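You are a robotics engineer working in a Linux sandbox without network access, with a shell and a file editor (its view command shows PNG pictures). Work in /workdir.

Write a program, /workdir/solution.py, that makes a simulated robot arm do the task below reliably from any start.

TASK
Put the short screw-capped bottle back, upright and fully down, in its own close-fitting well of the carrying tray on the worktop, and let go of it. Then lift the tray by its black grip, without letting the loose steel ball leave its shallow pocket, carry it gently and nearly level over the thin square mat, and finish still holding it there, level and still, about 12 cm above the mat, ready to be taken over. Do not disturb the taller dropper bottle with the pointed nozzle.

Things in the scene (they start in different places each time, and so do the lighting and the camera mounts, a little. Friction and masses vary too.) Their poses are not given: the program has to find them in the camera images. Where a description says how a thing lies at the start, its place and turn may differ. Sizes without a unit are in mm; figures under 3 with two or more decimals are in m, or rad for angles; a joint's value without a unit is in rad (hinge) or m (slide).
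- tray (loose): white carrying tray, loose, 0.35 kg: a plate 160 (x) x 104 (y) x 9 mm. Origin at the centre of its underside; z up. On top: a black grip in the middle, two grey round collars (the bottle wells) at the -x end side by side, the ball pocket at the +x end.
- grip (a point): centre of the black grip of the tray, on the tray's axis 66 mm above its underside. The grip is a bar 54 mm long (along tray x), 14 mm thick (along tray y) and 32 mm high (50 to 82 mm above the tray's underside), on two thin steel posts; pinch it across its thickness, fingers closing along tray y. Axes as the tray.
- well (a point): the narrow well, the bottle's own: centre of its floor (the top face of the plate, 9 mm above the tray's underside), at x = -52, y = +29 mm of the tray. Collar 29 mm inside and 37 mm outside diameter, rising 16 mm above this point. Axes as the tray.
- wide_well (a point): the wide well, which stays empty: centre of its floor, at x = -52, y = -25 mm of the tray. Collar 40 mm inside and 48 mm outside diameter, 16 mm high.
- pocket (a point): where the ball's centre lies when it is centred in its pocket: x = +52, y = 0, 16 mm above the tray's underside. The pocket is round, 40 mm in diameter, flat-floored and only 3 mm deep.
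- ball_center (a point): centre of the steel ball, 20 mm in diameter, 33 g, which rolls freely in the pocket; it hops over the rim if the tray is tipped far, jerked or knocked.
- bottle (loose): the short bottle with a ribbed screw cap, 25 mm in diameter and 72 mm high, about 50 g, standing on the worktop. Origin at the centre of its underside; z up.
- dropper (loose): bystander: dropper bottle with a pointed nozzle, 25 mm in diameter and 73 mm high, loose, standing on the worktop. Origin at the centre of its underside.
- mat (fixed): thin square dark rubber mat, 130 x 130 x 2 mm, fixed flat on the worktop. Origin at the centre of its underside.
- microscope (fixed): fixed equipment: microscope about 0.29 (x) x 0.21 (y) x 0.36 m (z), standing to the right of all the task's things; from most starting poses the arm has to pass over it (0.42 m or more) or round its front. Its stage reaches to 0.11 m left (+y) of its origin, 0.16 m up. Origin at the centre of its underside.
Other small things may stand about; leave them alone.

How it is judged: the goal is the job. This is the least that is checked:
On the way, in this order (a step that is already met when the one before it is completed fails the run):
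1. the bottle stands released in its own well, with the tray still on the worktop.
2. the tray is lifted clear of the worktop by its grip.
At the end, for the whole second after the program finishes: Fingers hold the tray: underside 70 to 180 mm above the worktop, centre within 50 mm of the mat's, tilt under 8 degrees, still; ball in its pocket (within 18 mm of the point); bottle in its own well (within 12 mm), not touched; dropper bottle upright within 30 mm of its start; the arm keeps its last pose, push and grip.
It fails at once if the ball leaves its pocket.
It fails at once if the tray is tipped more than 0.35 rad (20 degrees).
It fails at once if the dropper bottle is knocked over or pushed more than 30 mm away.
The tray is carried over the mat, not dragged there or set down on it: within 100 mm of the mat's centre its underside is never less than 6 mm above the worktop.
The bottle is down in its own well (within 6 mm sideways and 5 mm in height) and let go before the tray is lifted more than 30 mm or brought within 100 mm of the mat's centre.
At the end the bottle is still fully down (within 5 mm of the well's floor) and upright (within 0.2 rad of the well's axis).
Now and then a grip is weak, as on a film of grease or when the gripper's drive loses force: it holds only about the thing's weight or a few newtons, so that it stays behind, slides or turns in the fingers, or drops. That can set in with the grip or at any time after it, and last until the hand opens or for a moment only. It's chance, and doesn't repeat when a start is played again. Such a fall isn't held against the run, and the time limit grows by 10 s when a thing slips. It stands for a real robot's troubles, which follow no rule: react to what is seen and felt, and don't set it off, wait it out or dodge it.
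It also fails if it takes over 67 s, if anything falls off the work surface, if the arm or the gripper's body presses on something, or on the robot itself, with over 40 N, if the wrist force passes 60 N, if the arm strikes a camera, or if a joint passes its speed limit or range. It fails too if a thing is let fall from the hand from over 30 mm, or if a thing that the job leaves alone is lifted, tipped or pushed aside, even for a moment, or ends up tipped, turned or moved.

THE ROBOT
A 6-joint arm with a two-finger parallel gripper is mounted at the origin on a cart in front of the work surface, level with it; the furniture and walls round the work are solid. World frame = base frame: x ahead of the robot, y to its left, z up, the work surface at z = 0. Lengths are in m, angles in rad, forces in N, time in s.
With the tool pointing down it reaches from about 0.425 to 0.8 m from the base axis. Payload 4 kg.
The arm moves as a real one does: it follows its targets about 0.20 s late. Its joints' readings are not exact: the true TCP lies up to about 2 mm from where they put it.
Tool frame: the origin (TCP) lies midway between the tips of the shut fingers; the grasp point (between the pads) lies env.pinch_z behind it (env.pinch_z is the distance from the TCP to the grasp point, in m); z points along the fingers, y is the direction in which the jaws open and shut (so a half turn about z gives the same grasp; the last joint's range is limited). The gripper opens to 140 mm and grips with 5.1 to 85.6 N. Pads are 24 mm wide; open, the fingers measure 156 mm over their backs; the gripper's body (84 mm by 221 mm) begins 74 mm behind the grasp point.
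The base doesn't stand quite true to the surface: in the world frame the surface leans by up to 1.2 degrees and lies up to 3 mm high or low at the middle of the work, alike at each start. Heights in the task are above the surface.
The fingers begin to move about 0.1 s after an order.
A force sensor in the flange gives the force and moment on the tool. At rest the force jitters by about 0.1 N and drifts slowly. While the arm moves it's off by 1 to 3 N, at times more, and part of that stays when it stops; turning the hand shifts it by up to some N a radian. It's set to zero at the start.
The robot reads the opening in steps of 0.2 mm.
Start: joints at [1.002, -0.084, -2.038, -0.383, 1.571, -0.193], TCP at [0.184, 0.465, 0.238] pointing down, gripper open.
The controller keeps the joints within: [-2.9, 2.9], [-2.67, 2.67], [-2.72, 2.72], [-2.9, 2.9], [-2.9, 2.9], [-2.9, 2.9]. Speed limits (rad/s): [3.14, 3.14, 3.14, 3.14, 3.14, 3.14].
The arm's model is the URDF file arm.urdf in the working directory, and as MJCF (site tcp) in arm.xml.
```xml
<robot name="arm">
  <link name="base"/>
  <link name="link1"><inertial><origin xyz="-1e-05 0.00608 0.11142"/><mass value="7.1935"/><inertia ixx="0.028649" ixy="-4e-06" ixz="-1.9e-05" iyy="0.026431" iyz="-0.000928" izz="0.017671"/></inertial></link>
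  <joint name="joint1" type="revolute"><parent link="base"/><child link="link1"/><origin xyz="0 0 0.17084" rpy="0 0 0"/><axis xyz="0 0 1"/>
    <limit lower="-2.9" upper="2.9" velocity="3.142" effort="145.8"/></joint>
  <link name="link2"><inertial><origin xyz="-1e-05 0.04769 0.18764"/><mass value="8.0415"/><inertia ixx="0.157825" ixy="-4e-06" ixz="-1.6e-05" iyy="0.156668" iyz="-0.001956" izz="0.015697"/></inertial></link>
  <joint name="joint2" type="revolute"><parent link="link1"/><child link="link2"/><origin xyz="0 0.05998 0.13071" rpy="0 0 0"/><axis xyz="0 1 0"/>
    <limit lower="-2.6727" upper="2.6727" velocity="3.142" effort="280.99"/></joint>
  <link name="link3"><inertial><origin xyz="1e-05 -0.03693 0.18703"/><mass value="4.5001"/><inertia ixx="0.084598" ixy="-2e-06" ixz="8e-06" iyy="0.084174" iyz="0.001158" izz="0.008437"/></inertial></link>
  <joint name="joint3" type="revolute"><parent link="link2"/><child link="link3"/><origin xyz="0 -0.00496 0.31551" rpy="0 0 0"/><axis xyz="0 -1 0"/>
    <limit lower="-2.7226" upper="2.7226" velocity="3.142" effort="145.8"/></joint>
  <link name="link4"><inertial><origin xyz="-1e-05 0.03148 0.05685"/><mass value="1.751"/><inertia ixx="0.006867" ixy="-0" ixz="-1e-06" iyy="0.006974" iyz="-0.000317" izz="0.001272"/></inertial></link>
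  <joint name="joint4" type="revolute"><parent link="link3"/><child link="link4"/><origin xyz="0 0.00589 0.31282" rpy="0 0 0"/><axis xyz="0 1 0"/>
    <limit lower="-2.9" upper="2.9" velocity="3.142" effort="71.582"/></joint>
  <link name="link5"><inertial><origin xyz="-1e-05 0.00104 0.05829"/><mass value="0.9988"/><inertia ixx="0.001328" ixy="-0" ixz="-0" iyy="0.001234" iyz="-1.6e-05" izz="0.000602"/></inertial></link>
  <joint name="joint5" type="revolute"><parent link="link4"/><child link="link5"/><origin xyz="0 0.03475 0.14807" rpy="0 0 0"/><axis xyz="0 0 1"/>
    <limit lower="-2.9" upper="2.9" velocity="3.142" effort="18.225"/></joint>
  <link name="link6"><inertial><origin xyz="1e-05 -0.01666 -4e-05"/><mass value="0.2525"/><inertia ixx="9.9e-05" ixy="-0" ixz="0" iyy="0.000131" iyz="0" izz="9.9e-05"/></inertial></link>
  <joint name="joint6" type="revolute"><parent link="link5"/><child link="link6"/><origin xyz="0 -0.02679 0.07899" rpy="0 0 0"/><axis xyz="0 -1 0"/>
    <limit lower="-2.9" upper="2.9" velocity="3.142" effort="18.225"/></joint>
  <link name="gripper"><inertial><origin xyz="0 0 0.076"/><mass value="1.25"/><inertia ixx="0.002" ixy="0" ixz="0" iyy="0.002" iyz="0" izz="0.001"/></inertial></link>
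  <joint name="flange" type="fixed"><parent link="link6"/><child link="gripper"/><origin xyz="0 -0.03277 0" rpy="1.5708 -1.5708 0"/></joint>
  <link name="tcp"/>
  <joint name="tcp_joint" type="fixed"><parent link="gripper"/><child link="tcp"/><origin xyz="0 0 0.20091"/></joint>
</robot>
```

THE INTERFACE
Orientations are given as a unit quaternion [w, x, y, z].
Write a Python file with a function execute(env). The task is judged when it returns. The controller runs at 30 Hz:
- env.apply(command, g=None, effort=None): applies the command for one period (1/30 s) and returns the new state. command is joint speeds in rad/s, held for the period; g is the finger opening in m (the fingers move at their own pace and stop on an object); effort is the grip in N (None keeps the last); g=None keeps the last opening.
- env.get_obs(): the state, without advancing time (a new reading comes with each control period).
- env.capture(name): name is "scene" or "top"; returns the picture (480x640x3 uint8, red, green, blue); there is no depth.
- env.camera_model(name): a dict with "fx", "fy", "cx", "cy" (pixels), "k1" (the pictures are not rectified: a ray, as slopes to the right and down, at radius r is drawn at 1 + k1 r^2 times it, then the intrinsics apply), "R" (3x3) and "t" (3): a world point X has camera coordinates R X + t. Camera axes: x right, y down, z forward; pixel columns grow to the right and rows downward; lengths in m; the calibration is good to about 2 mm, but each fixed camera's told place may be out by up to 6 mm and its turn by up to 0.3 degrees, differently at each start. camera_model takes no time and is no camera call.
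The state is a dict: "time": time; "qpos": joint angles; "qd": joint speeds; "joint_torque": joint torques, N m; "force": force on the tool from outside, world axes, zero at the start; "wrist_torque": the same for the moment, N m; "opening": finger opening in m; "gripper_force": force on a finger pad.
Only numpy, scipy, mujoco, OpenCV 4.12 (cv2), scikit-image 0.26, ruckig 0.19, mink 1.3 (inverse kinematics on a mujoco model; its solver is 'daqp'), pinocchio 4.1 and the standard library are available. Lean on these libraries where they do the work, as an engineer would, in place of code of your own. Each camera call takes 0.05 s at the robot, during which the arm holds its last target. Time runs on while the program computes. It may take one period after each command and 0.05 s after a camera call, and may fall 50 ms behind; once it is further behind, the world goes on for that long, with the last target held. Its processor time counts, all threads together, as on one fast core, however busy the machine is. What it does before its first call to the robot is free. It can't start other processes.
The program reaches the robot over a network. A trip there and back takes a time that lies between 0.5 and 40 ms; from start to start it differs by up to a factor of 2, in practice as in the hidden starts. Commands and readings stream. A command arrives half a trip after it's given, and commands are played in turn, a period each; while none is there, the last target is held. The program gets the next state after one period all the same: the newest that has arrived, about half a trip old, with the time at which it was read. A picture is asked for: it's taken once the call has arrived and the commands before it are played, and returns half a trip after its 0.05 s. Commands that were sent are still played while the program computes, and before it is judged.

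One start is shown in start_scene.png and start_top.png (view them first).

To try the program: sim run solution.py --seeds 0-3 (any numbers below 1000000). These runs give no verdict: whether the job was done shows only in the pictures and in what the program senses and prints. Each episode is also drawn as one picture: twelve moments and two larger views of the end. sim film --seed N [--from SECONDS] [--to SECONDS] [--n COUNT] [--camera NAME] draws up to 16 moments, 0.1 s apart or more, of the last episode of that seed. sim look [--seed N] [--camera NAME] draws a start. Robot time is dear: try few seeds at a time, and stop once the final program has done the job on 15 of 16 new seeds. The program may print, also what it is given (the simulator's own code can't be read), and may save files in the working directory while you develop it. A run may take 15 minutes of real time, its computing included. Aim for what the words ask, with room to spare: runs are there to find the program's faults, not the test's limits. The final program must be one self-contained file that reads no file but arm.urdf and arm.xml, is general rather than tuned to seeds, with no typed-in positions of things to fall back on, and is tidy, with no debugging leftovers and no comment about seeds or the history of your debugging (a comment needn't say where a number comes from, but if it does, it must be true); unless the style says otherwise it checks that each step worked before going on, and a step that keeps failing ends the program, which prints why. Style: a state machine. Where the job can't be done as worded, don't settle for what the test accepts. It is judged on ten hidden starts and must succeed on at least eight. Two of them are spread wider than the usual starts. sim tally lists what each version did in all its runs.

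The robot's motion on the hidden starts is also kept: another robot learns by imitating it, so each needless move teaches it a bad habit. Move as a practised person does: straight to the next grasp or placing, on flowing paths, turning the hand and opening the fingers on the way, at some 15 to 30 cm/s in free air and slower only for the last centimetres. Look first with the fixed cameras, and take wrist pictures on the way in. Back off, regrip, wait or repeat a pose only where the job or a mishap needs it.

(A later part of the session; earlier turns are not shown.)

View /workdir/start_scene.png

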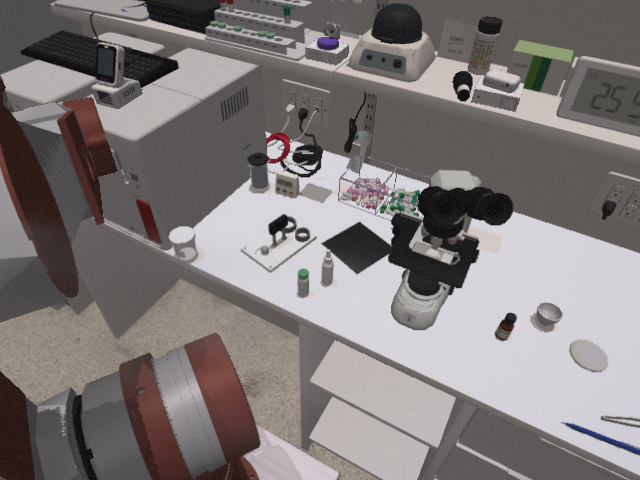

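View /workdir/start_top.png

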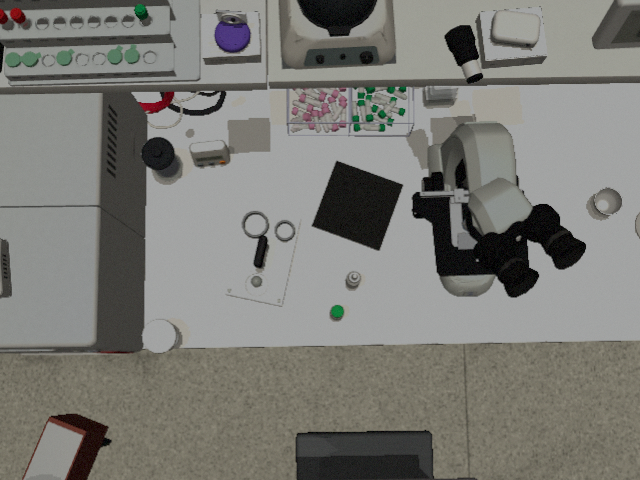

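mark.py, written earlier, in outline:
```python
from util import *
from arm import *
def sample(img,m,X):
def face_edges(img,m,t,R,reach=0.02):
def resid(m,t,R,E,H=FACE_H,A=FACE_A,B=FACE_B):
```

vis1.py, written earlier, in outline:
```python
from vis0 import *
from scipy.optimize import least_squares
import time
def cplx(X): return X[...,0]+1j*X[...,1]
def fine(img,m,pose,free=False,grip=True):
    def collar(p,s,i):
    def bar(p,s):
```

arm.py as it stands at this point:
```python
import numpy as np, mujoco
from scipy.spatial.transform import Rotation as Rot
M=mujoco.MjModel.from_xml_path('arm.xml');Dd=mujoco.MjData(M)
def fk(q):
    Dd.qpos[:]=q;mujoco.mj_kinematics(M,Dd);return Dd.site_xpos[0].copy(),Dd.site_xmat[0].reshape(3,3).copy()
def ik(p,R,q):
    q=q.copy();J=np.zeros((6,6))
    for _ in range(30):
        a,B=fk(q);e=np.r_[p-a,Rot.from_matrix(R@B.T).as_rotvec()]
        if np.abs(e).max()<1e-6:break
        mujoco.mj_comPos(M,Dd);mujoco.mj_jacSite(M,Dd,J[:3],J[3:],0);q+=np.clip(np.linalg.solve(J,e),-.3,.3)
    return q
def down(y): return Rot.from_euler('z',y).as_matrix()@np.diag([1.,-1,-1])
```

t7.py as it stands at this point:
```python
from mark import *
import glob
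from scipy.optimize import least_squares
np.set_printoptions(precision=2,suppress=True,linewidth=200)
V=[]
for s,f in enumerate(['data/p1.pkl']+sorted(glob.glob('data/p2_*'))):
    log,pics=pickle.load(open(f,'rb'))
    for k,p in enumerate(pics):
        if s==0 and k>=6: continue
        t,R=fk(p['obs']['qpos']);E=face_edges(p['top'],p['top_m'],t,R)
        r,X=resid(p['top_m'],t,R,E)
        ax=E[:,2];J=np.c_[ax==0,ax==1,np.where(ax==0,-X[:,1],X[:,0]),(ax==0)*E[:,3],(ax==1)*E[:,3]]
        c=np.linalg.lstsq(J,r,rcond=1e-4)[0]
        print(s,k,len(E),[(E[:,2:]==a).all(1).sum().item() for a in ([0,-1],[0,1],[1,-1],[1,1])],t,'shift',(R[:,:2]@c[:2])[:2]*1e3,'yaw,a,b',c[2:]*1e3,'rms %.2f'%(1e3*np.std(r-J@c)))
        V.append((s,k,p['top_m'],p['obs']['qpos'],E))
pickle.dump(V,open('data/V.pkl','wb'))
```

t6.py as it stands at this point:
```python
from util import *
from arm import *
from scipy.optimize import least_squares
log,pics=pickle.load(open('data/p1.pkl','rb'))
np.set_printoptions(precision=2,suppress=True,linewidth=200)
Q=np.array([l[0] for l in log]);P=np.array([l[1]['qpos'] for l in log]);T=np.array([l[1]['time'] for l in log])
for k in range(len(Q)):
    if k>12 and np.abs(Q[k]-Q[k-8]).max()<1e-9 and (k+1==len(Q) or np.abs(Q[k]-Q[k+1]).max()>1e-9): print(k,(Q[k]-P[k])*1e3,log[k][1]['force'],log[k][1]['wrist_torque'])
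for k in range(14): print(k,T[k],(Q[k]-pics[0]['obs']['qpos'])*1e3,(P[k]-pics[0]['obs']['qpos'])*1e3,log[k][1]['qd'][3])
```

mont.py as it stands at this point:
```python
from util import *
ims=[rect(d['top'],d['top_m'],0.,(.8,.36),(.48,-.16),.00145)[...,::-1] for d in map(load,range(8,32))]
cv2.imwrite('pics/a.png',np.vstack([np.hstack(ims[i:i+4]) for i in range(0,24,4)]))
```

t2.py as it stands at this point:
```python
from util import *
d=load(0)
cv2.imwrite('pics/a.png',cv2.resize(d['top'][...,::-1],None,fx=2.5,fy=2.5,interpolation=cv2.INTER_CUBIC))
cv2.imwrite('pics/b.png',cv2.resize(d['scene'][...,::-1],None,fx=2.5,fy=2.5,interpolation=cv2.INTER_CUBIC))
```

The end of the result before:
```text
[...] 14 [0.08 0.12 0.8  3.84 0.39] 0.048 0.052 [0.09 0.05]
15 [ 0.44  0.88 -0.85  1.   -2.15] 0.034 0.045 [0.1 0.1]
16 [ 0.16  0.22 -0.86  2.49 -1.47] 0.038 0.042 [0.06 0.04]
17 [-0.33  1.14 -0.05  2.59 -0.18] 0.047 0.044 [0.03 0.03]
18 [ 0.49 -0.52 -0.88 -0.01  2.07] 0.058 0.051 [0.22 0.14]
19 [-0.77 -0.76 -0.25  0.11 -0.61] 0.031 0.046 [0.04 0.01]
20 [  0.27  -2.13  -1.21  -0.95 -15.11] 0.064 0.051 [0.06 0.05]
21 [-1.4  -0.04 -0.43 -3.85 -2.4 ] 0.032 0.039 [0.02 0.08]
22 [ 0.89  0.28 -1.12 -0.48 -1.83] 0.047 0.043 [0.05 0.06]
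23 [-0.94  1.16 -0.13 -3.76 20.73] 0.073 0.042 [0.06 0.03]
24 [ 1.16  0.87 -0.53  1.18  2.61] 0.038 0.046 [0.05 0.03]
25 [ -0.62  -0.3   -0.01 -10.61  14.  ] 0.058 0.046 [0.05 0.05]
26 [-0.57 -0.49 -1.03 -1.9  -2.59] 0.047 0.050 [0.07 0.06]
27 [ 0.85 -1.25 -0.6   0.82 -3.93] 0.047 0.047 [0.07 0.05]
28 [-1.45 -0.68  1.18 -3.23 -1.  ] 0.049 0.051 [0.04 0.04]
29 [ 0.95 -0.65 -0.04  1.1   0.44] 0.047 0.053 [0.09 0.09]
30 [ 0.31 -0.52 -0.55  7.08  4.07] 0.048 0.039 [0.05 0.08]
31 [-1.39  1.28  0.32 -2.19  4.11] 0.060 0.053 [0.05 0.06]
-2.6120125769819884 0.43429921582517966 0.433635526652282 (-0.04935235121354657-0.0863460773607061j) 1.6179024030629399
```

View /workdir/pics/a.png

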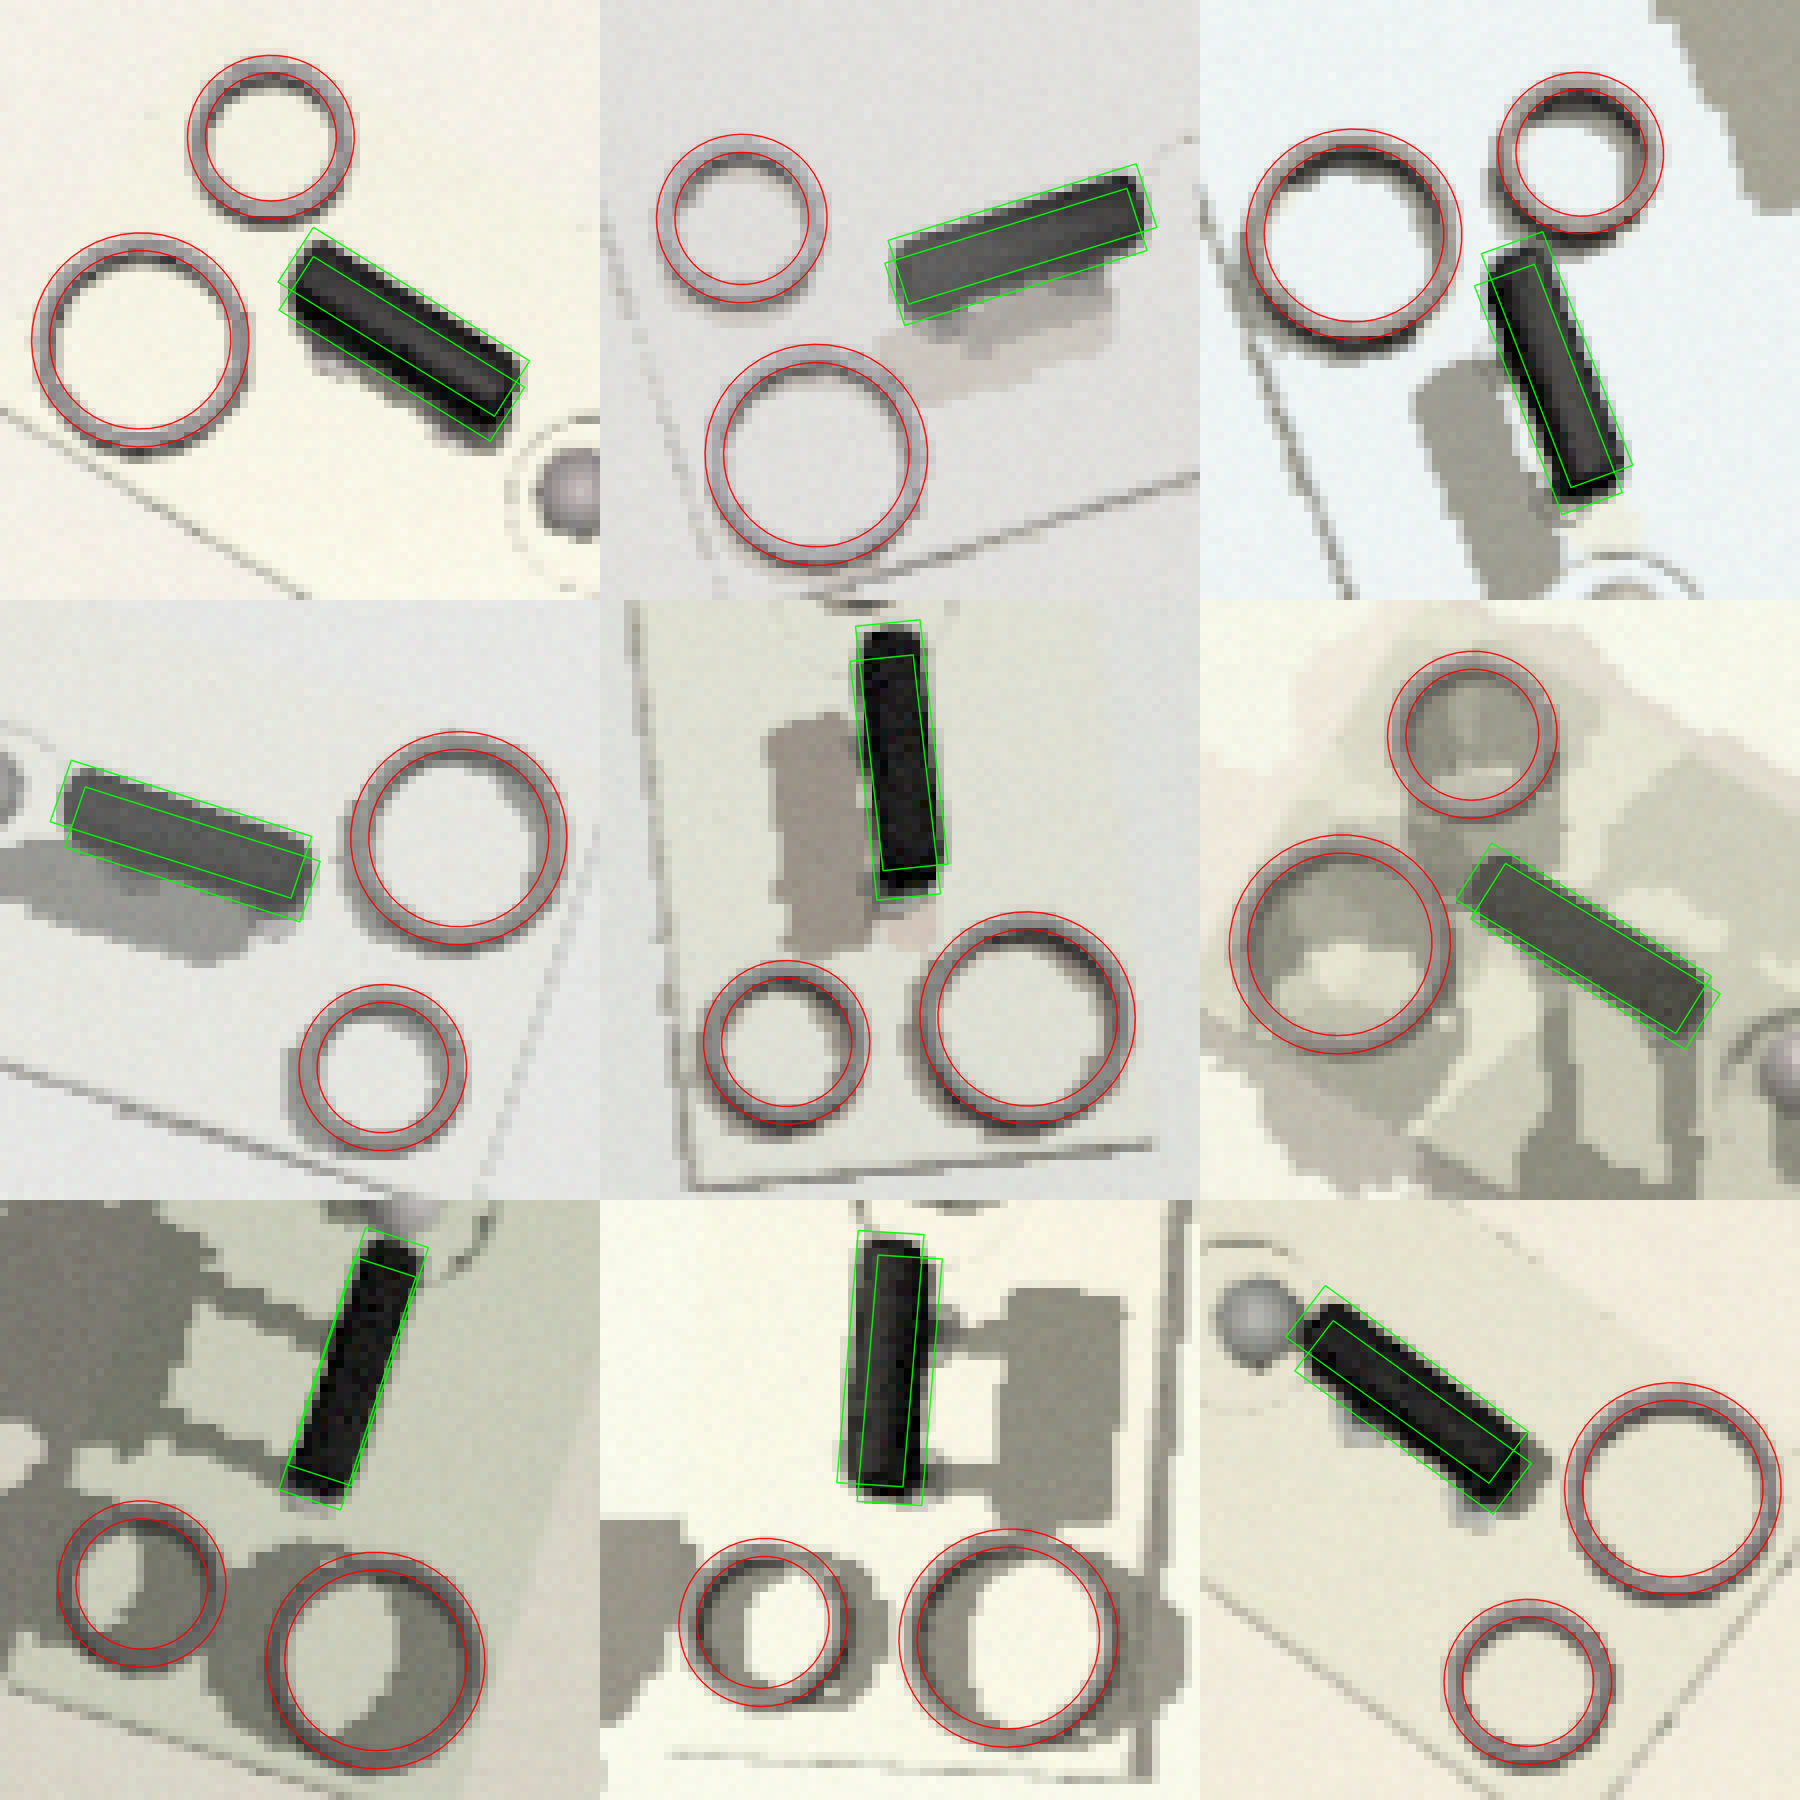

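```bash
cd /workdir; cat > t11.py <<'E'
from mark import *
from scipy.optimize import least_squares
import mark,glob
OFF=np.array([-1.65,-2.6,-5.1,1.8,3.2,4.1])*1e-3
V=pickle.load(open('data/V.pkl','rb'))
cams={}
for s,f in enumerate(['data/p1.pkl']+sorted(glob.glob('data/p2_*'))):
    log,pics=pickle.load(open(f,'rb'));sc=np.r_[[.002]*3,[.003]*3]
    def res(x): return np.concatenate([resid(adjust(m,x*sc),*fk(q+OFF),E,.2,.0234,.1045)[0]/.0002 for a,k,m,q,E in V if a==s]+[x])
    x=least_squares(res,np.zeros(6),loss='soft_l1').x
    cams[s]=(adjust(pics[0]['top_m'],x*sc),pics[0])
    if s==0:
        for k in (383,557,723,889): 
            j=next(i for i in range(k-25,k+20) if log[i][1]['force'][2]>2.5);print(fk(log[j][1]['qpos']+OFF)[0])
pickle.dump(cams,open('data/cams.pkl','wb'))
m,p=cams[2]
def grid(im,x,y,r):
    im=np.ascontiguousarray(np.clip((im[...,::-1]/255.)**.6*300,0,255).astype(np.uint8))
    for v in np.arange(y[0],y[1],-.02): u=int((y[0]-v)/r);cv2.line(im,(u,0),(u,2000),(0,0,255));cv2.putText(im,'%.2f'%v,(u,12),0,.35,(0,255,255))
    for v in np.arange(x[0],x[1],-.02): u=int((x[0]-v)/r);cv2.line(im,(0,u),(2000,u),(0,0,255));cv2.putText(im,'%.2f'%v,(0,u),0,.35,(0,255,255))
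    return im
x,y,r=(.74,.42),(0.0,-.28),.0004
cv2.imwrite('pics/a.png',np.hstack([grid(rect(p['top'],m,.135,x,y,r),x,y,r),grid(rect(p['scene'],p['scene_m'],.135,x,y,r),x,y,r)]))
ims=[]
for z in (0,.315):
  x,y,r=(.8,.34),(.48,.26),.0006
  ims.append(grid(rect(p['top'],m,z,x,y,r),x,y,r))
# forearm
log,pics=pickle.load(open(sorted(glob.glob('data/p2_*'))[1],'rb'))
p=pics[5];t,R=fk(p['obs']['qpos']+OFF);print(t,p['obs']['qpos'],Dd.xpos)
x,y,r=(.72,.26),(.26,-.22),.0006
ims.append(grid(rect(p['top'],m,t[2]+.234,x,y,r),x,y,r)[:len(ims[0])])
cv2.imwrite('pics/b.png',np.hstack(ims))
E
python t11.py
```

View /workdir/pics/a.png

View /workdir/pics/b.png

```text
[ 0.41895593  0.2497034  -0.00188914]
[ 0.42896069 -0.01956014 -0.00256245]
[ 0.68929719  0.12970843 -0.00085093]
[ 0.59936211  0.32952557 -0.00079831]
[0.59862722 0.09954967 0.12909675] [ 0.00672751  0.43017921 -1.82728465 -0.69022149  1.57085261  0.30621241] [[ 0.00000000e+00  0.00000000e+00  0.00000000e+00]
 [ 0.00000000e+00  0.00000000e+00  1.70840000e-01]
 [-3.04547632e-04  5.99792268e-02  3.01550000e-01]
 [ 1.30551219e-01  5.56835898e-02  5.88655342e-01]
 [ 3.71945058e-01  6.27993555e-02  3.89734694e-01]
 [ 5.19836666e-01  9.83007307e-02  3.89624228e-01]
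 [ 5.98805197e-01  9.87889343e-02  3.62775447e-01]
 [ 5.98780207e-01  9.88955169e-02  3.30005630e-01]]
```

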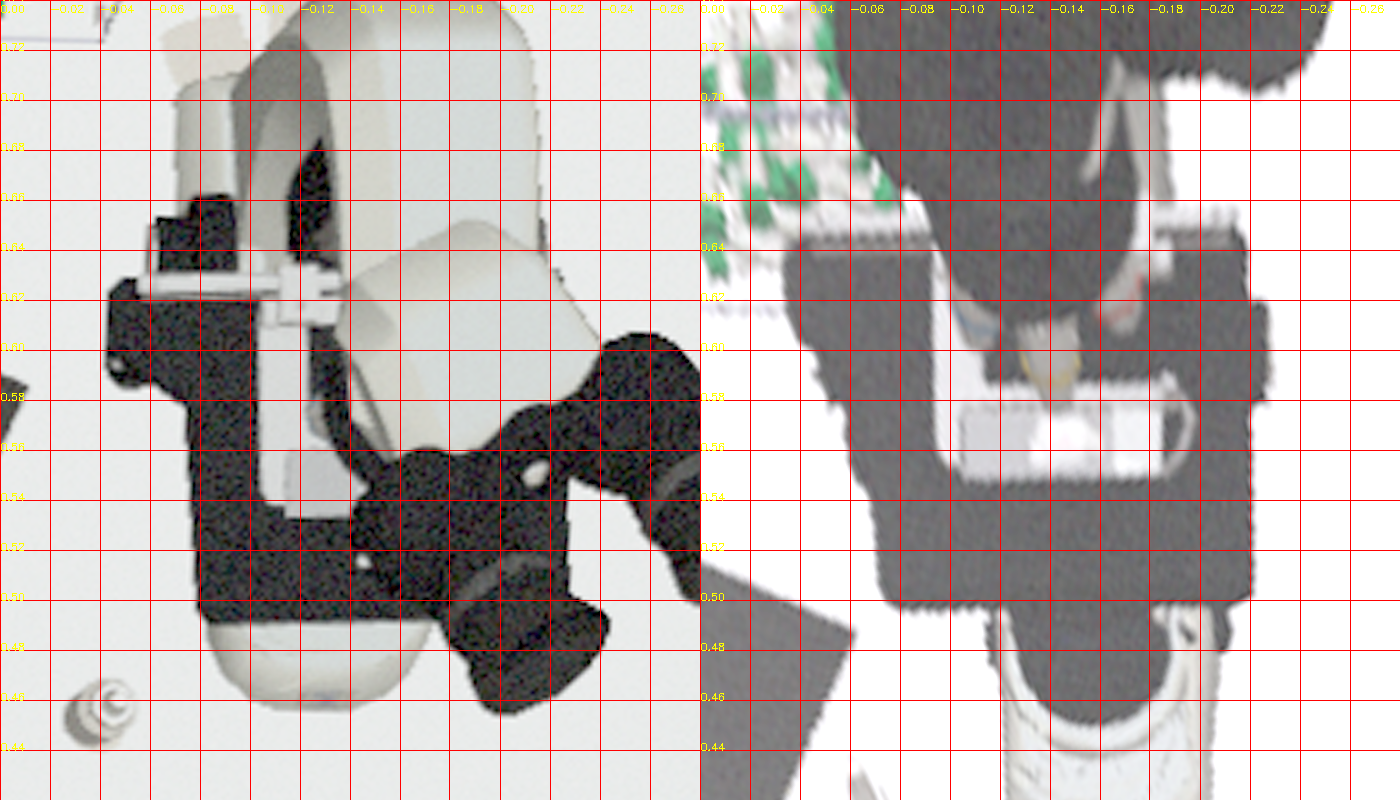

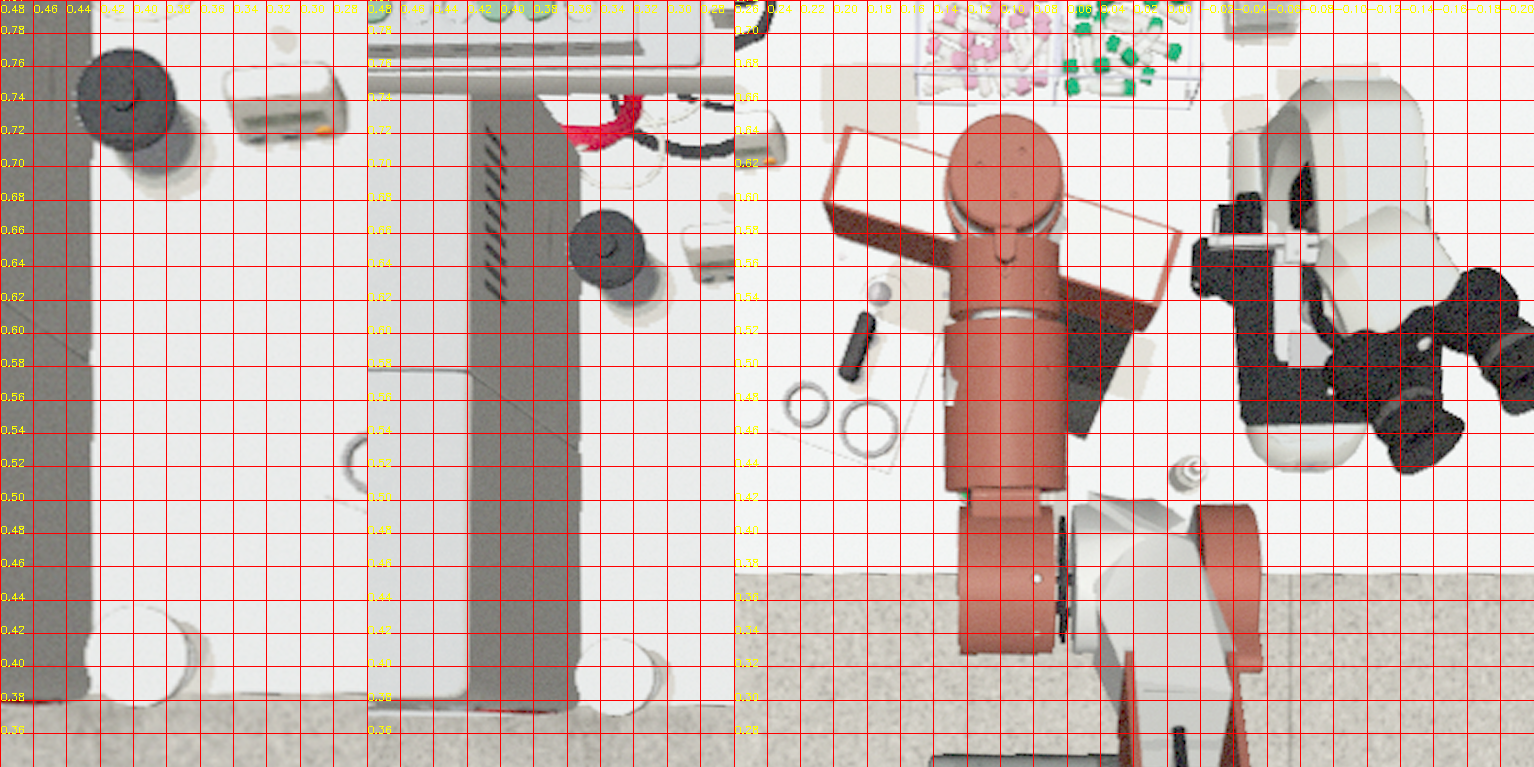

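```bash
cd /workdir; cat arm.py probe_base.py > p3.py; cat >> p3.py <<'E'
OFF=np.array([-1.65,-2.6,-5.1,1.8,3.2,4.1])*1e-3
def feel(b,p,d,L,yaw=0.):
    p=np.array(p);d=np.array(d,float);b.move(p,yaw,1.,g=0.);b.wait(.3);f0=b.o['force'].copy()
    while np.linalg.norm(b.o['force']-f0)<3.5 and np.linalg.norm(b.p-p)<L: b.step(b.p+d*.01/30,yaw)
    print(p,d,'->',fk(b.o['qpos']+OFF)[0].round(4),(b.o['force']-f0).round(1))
    b.step(b.p-d*.004,yaw);b.move(p,yaw,.5)
def execute(env):
    b=B(env)
    b.move([.33,.22,.24],.5,1.3,g=0.);b.move([.5,.06,.14],0,1.1)
    feel(b,[.53,.02,.08],[0,0,-1],.04)
    feel(b,[.60,.055,.082],[0,0,-1],.04)
    feel(b,[.655,.04,.082],[0,0,-1],.04)
    b.move([.55,.1,.14],0,.8);b.move([.55,.29,.13],0,1.)
    feel(b,[.55,.297,.12],[0,1,0],.035)
E
sim run p3.py --seeds 4
```

```text
seed 4: ran (23.93 s)
  peaks (forces smoothed over 0.04 s; joint_speed as a share of its limit): {'wrist_N': 7.07, 'joint_speed': 0.33}
  printed:
    [0.53 0.02 0.08] [ 0.  0. -1.] -> [0.5295 0.0199 0.0559] [-1.2 -0.3  3.3]
    [0.6   0.055 0.082] [ 0.  0. -1.] -> [0.5996 0.0547 0.0563] [-0.7  0.5  3.8]
    [0.655 0.04  0.082] [ 0.  0. -1.] -> [0.6541 0.0399 0.0441] [-0.   0.1  0.2]
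    [0.55  0.297 0.12 ] [0. 1. 0.] -> [0.5496 0.3095 0.1198] [-1.  -4.7  0.7]
seed 4 drawn, picture: /workdir/pics/film_38_4.png
1 run
```

```bash
cd /workdir; cat > t12.py <<'E'
from vis1 import *
ims=[]
def cap(img,m):
    P,X=plan(img,m,.07,.001);P=P.astype(np.float32);P/=np.median(P[::6,::6].reshape(-1,3),0)
    g=P[...,1]-(P[...,0]+P[...,2])/2
    n,lab,st,c=cv2.connectedComponentsWithStats((g>.12).astype(np.uint8));k=1+st[1:,4].argmax()
    mk=cv2.dilate((lab==k).astype(np.uint8),np.ones((5,5)))>0;pk=np.percentile(g[lab==k],80);w=np.clip(g[mk]/pk-.15,0,.7)
    return (X[mk]*w[:,None]).sum(0)/w.sum(),pk,(g[mk]>pk/2).sum(),sorted(st[1:,4])[-3:]
for i in range(32):
    d=load(i);c=cap(d['top'],d['top_m']);print(i,c)
    if i<16:
      uv=proj(d['top_m'],c[0]).astype(int);a=cv2.resize(d['top'][uv[1]-14:uv[1]+14,uv[0]-14:uv[0]+14,::-1],(224,224),interpolation=cv2.INTER_NEAREST)
      uv=proj(d['scene_m'],c[0]-[0,0,.035]).astype(int);b=cv2.resize(d['scene'][uv[1]-24:uv[1]+24,uv[0]-14:uv[0]+14,::-1],(224,384),interpolation=cv2.INTER_CUBIC)
      ims.append(np.vstack([a,b]))
cv2.imwrite('pics/a.png',np.vstack([np.hstack(ims[:8]),np.hstack(ims[8:])]))
E
python t12.py
```

View /workdir/pics/a.png

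```text
0 (array([0.42527935, 0.11527558, 0.07000001]), np.float32(0.4689902), np.int64(331), [np.int32(115), np.int32(118), np.int32(378)])
1 (array([0.47405706, 0.1298152 , 0.07      ]), np.float32(0.46855313), np.int64(333), [np.int32(121), np.int32(125), np.int32(379)])
2 (array([0.50457739, 0.02437896, 0.07      ]), np.float32(0.46153086), np.int64(336), [np.int32(99), np.int32(110), np.int32(389)])
3 (array([ 0.45519034, -0.00501445,  0.07      ]), np.float32(0.4887213), np.int64(338), [np.int32(117), np.int32(126), np.int32(382)])
4 (array([0.44627054, 0.12249331, 0.07      ]), np.float32(0.5862644), np.int64(328), [np.int32(128), np.int32(138), np.int32(391)])
5 (array([ 0.52152345, -0.05033539,  0.07      ]), np.float32(0.5810659), np.int64(336), [np.int32(131), np.int32(137), np.int32(399)])
6 (array([0.43152309, 0.01347552, 0.07      ]), np.float32(0.44199687), np.int64(335), [np.int32(114), np.int32(119), np.int32(384)])
7 (array([0.42219616, 0.10407154, 0.07      ]), np.float32(0.5408329), np.int64(332), [np.int32(116), np.int32(119), np.int32(385)])
8 (array([ 0.45298207, -0.01457845,  0.06999999]), np.float32(0.58084726), np.int64(339), [np.int32(137), np.int32(140), np.int32(394)])
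9 (array([0.53672264, 0.16953921, 0.07      ]), np.float32(0.5521617), np.int64(342), [np.int32(88), np.int32(94), np.int32(394)])
10 (array([0.50555768, 0.18638367, 0.07      ]), np.float32(0.33416694), np.int64(341), [np.int32(124), np.int32(129), np.int32(377)])
11 (array([0.45708597, 0.05036866, 0.07      ]), np.float32(0.46254387), np.int64(336), [np.int32(123), np.int32(130), np.int32(378)])
12 (array([0.52760394, 0.03979403, 0.07      ]), np.float32(0.53503066), np.int64(338), [np.int32(131), np.int32(133), np.int32(398)])
13 (array([0.43823145, 0.05898286, 0.07      ]), np.float32(0.35734856), np.int64(338), [np.int32(87), np.int32(96), np.int32(367)])
14 (array([0.50081788, 0.13060555, 0.07      ]), np.float32(0.4696968), np.int64(344), [np.int32(128), np.int32(139), np.int32(389)])
15 (array([0.50033879, 0.08036375, 0.07      ]), np.float32(0.45364955), np.int64(338), [np.int32(117), np.int32(119), np.int32(388)])
16 (array([0.46463323, 0.0238636 , 0.07      ]), np.float32(0.5516047), np.int64(336), [np.int32(135), np.int32(137), np.int32(400)])
17 (array([ 0.43712378, -0.01956957,  0.07      ]), np.float32(0.359999), np.int64(337), [np.int32(114), np.int32(119), np.int32(373)])
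18 (array([0.47260868, 0.13389337, 0.07      ]), np.float32(0.47221276), np.int64(341), [np.int32(128), np.int32(135), np.int32(393)])
19 (array([0.42865549, 0.22897502, 0.07      ]), np.float32(0.35308108), np.int64(338), [np.int32(121), np.int32(122), np.int32(367)])
20 (array([ 0.45553819, -0.01796437,  0.07      ]), np.float32(0.25910223), np.int64(350), [np.int32(123), np.int32(143), np.int32(355)])
21 (array([0.45238056, 0.06725223, 0.07      ]), np.float32(0.42868102), np.int64(343), [np.int32(65), np.int32(80), np.int32(388)])
22 (array([0.41216596, 0.19010082, 0.07      ]), np.float32(0.57302076), np.int64(336), [np.int32(130), np.int32(137), np.int32(400)])
23 (array([0.43137285, 0.08626634, 0.07      ]), np.float32(0.46156016), np.int64(334), [np.int32(126), np.int32(141), np.int32(383)])
24 (array([ 0.42541561, -0.00224289,  0.07      ]), np.float32(0.6202704), np.int64(335), [np.int32(126), np.int32(141), np.int32(394)])
25 (array([0.45749316, 0.03473248, 0.07      ]), np.float32(0.3574051), np.int64(338), [np.int32(114), np.int32(117), np.int32(375)])
26 (array([0.45984533, 0.06485388, 0.07      ]), np.float32(0.42792344), np.int64(348), [np.int32(120), np.int32(121), np.int32(396)])
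27 (array([0.4166592 , 0.10677263, 0.07      ]), np.float32(0.51214737), np.int64(331), [np.int32(108), np.int32(113), np.int32(390)])
28 (array([ 0.5039676 , -0.00174554,  0.07      ]), np.float32(0.5231099), np.int64(341), [np.int32(133), np.int32(134), np.int32(389)])
29 (array([0.55875131, 0.14072846, 0.07      ]), np.float32(0.46214113), np.int64(343), [np.int32(122), np.int32(130), np.int32(400)])
30 (array([ 0.4194335 , -0.00564245,  0.07      ]), np.float32(0.43403772), np.int64(332), [np.int32(119), np.int32(129), np.int32(382)])
31 (array([0.47644316, 0.18772906, 0.07      ]), np.float32(0.54427665), np.int64(347), [np.int32(81), np.int32(93), np.int32(409)])
```

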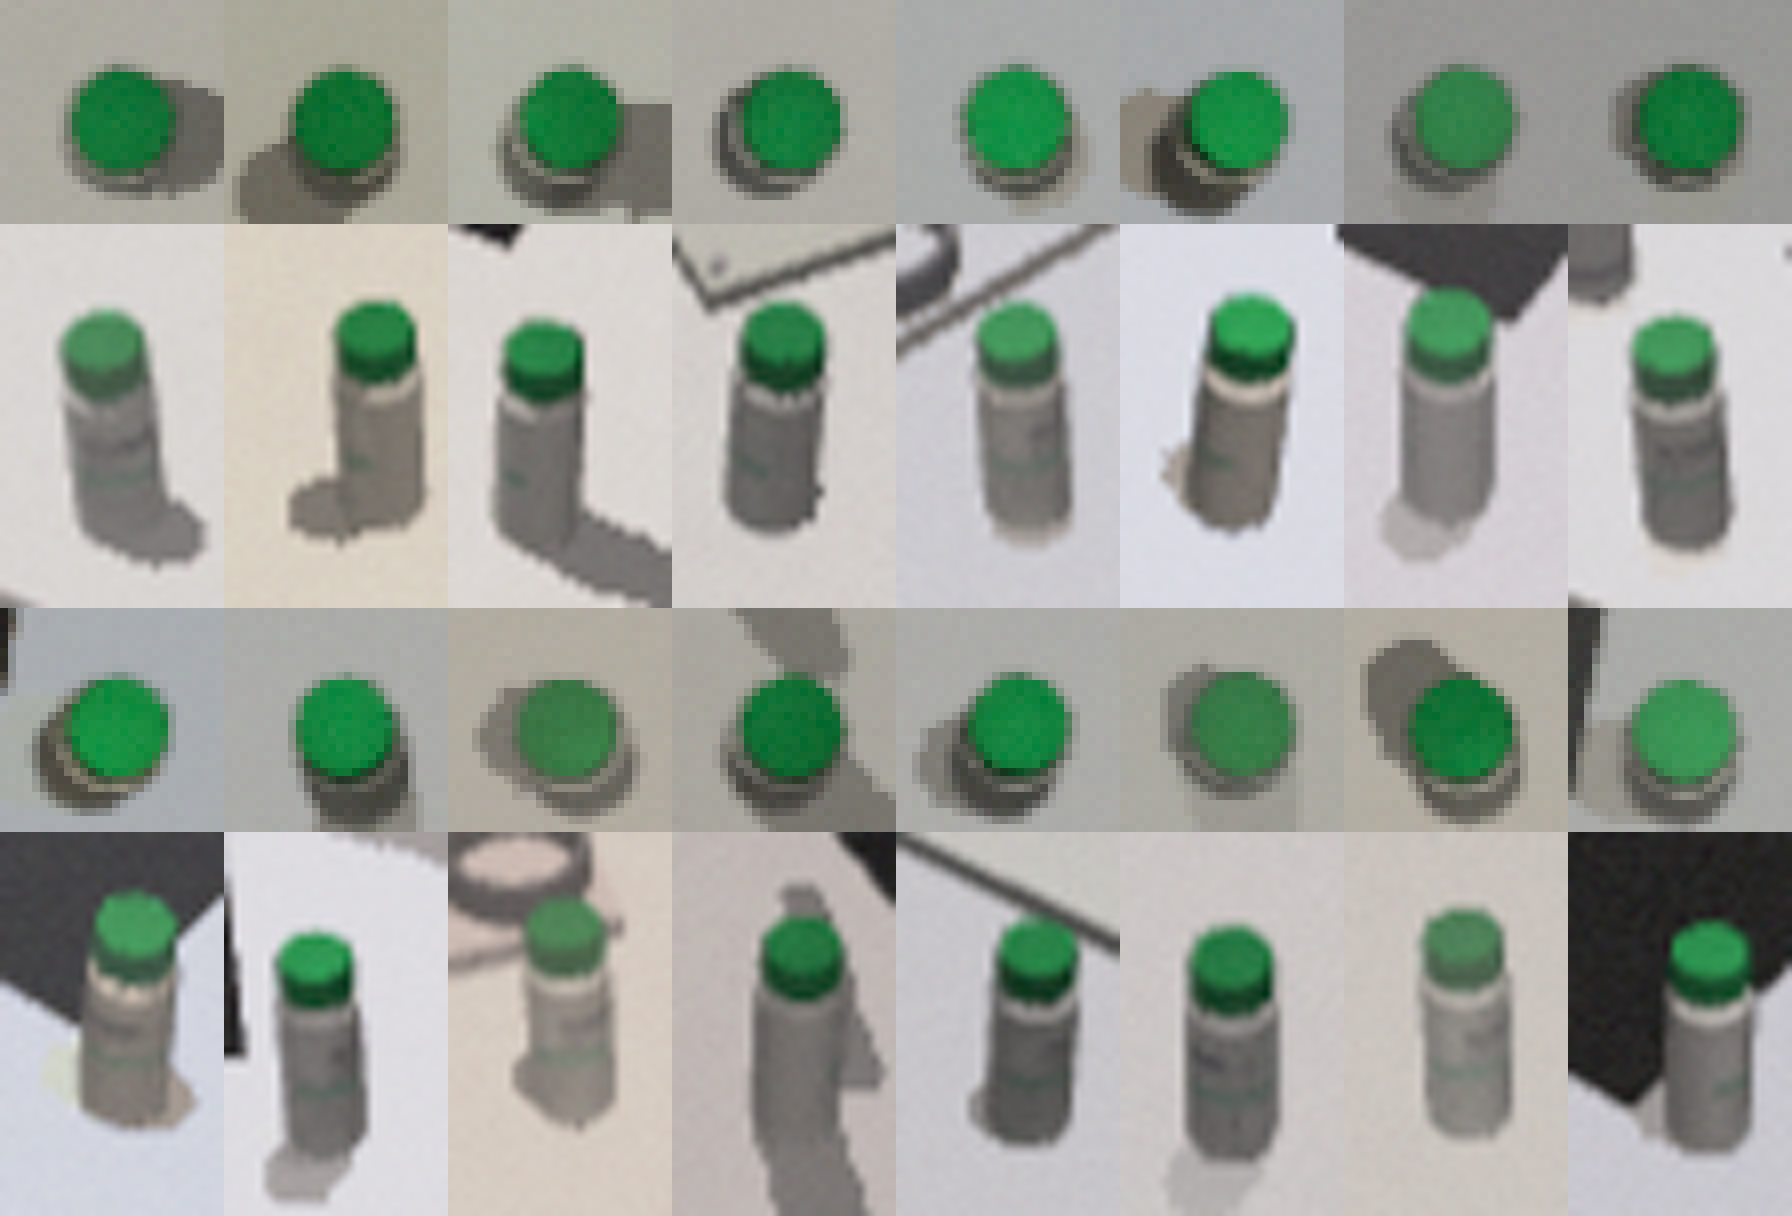

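```bash
cd /workdir; python -c "import mujoco;print(mujoco.__version__)"; cat > t13.py <<'E'
from vis1 import *
import mark
from arm import fk
ims=[]
disc=lambda r:cv2.getStructuringElement(cv2.MORPH_ELLIPSE,(2*r+1,2*r+1))
OFF=np.array([-1.65,-2.6,-5.1,1.8,3.2,4.1])*1e-3
mark.FACE_A=.0234;mark.FACE_B=.1045
for i in range(32):
    d=load(i);m=d['top_m']
    L=np.log(d['top'].astype(np.float32).mean(2)+25);L-=np.median(L[150:340,170:420])
    S=np.log(d['scene'].astype(np.float32).mean(2)+25)
    P,X=plan(L,m,.07,.002)
    bh=np.minimum(cv2.morphologyEx(P,cv2.MORPH_BLACKHAT,disc(3))+cv2.morphologyEx(P,cv2.MORPH_TOPHAT,disc(3)),.25)
    k=disc(5).astype(np.float32);E=cv2.filter2D(bh,-1,k/k.sum())/.25
    V=np.array([plan(S,d['scene_m'],z,.002)[0] for z in (.015,.03,.045)]);V=np.percentile(V[0],75)-V.max(0)
    V=cv2.dilate(np.clip(V/.3,0,1),disc(5))
    sc=E*V
    b=coarse(d['top'],m)[0];z=(cplx(X)-b[4]-1j*b[5])*np.exp(-1j*b[6]);sc[(abs(z.real)<.088)&(abs(z.imag)<.06)]=0
    pk=np.argwhere((sc==cv2.dilate(sc,disc(8)))&(sc>.35))
    im=np.ascontiguousarray(plan(d['top'],m,.07,.002)[0][...,::-1]);im=cv2.resize(im,None,fx=1.3,fy=1.3)
    for a,b in pk: cv2.circle(im,(int(b*1.3),int(a*1.3)),10,(0,0,255));cv2.putText(im,'%d'%(sc[a,b]*100),(int(b*1.3)+8,int(a*1.3)),0,.35,(255,0,0))
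    ims.append(im)
    E=mark.face_edges(d['top'],m,*fk(d['obs']['qpos']+OFF));print(i,[(E[:,2:]==a).all(1).sum().item() for a in ([0,-1],[0,1],[1,-1],[1,1])],end='; ')
cv2.imwrite('pics/a.png',np.vstack([np.hstack(ims[i:i+5]) for i in range(0,30,5)]))
E
python t13.py
```

View /workdir/pics/a.png

```text
3.10.0
0 [5, 6, 0, 5]; 1 [6, 6, 0, 5]; 2 [6, 6, 0, 5]; 3 [6, 6, 0, 5]; 4 [2, 4, 0, 5]; 5 [6, 6, 0, 5]; 6 [6, 6, 0, 5]; 7 [5, 6, 0, 5]; 8 [5, 6, 0, 5]; 9 [6, 6, 0, 5]; 10 [6, 6, 0, 5]; 11 [5, 6, 0, 5]; 12 [6, 6, 0, 5]; 13 [6, 6, 0, 5]; 14 [4, 6, 0, 5]; 15 [6, 6, 0, 5]; 16 [6, 6, 0, 5]; 17 [6, 6, 0, 5]; 18 [6, 6, 0, 5]; 19 [6, 6, 0, 5]; 20 [5, 6, 0, 5]; 21 [6, 6, 0, 5]; 22 [5, 6, 0, 5]; 23 [6, 6, 0, 5]; 24 [6, 6, 0, 5]; 25 [6, 6, 0, 5]; 26 [6, 6, 0, 5]; 27 [6, 6, 0, 5]; 28 [6, 6, 0, 5]; 29 [5, 6, 0, 5]; 30 [6, 6, 0, 5]; 31 [6, 6, 0, 5];
```

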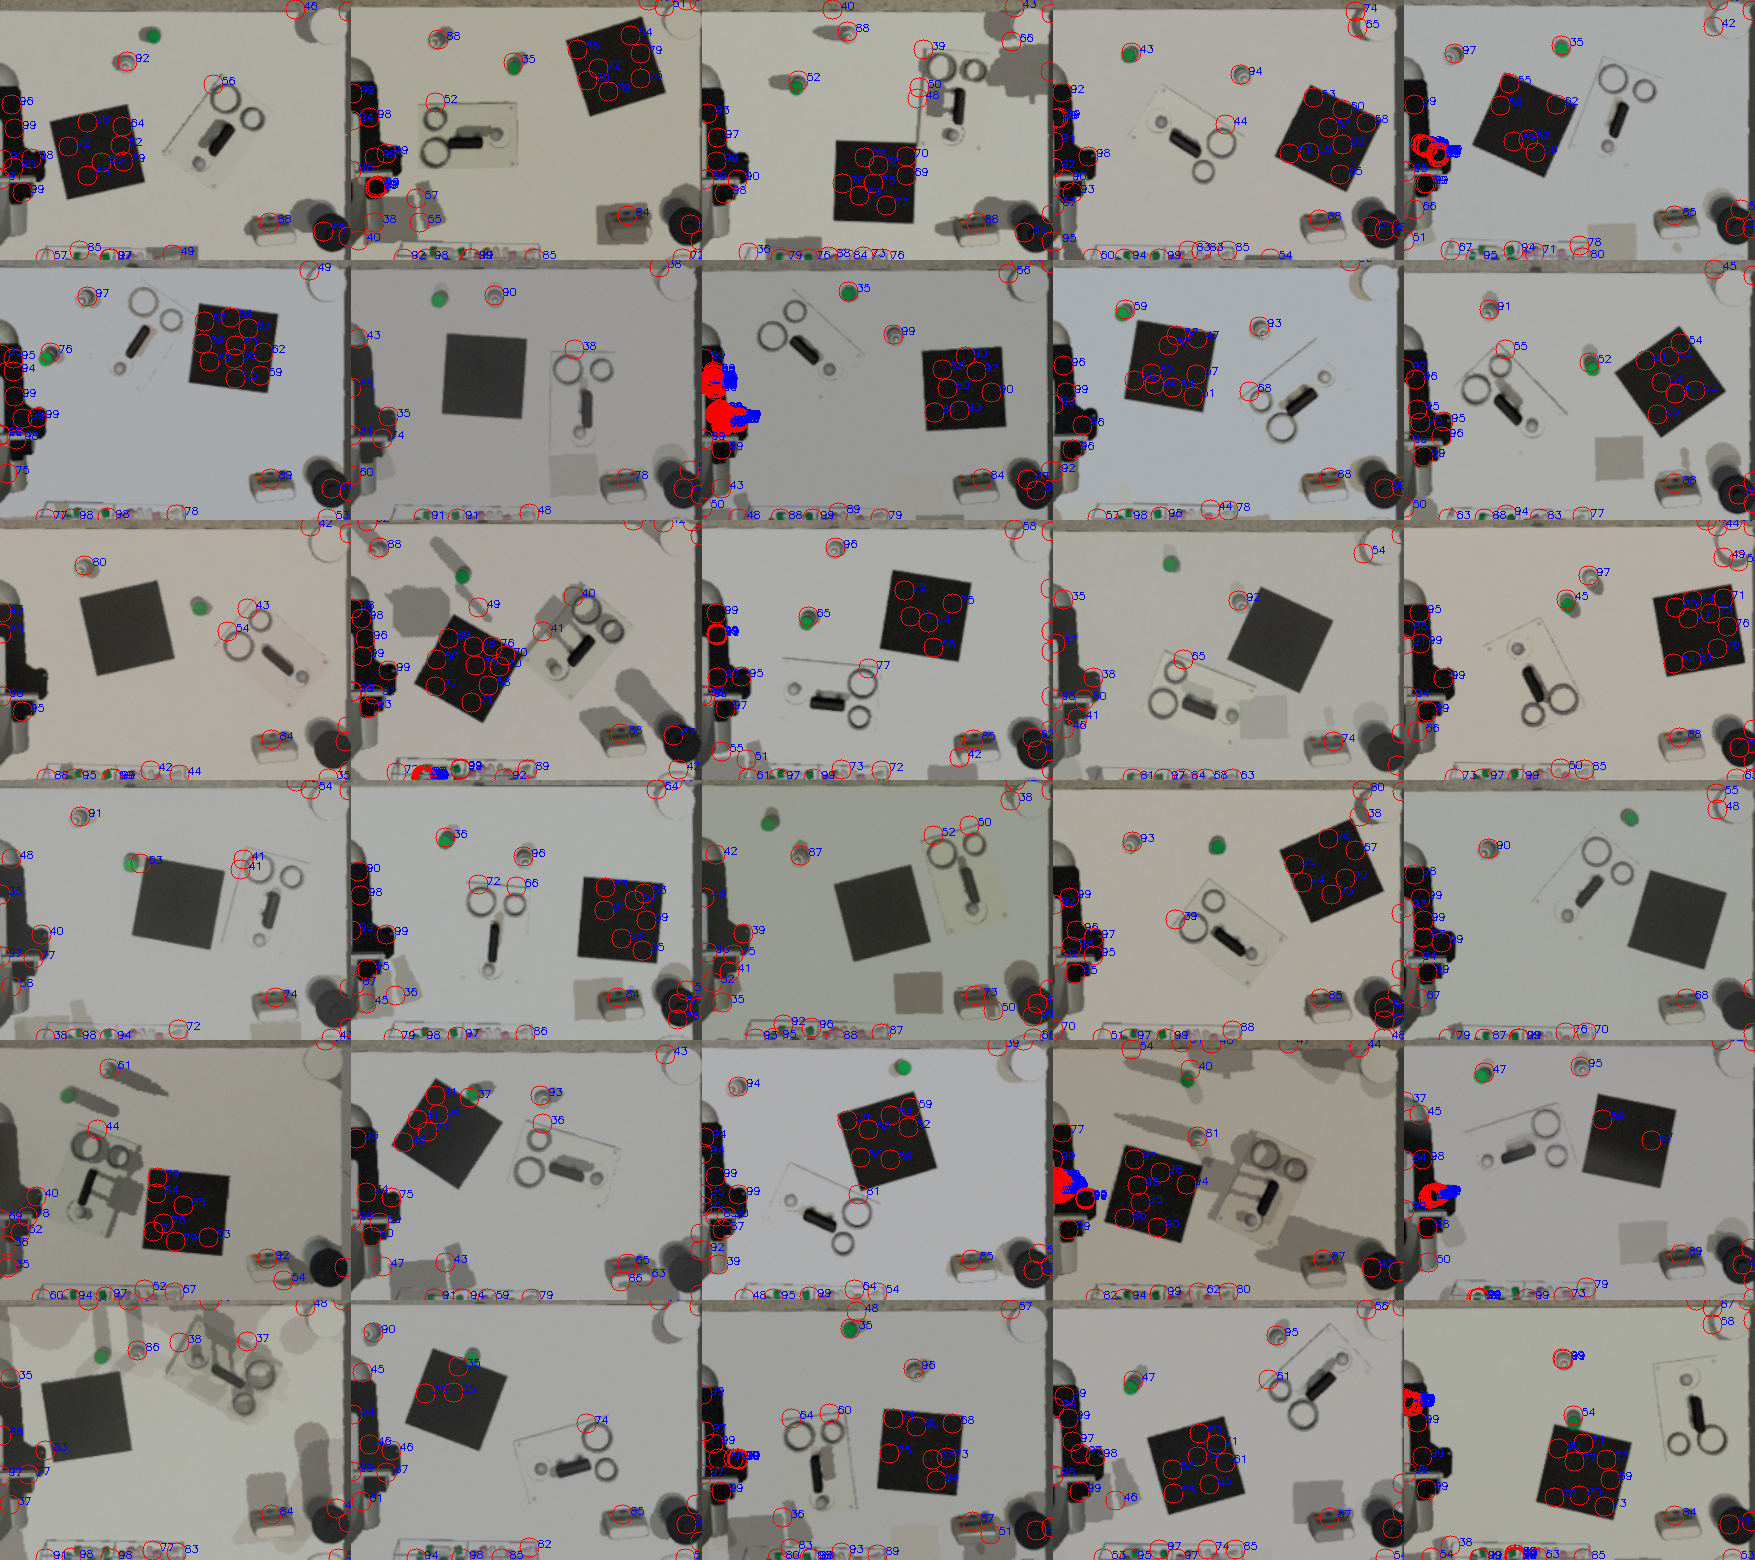

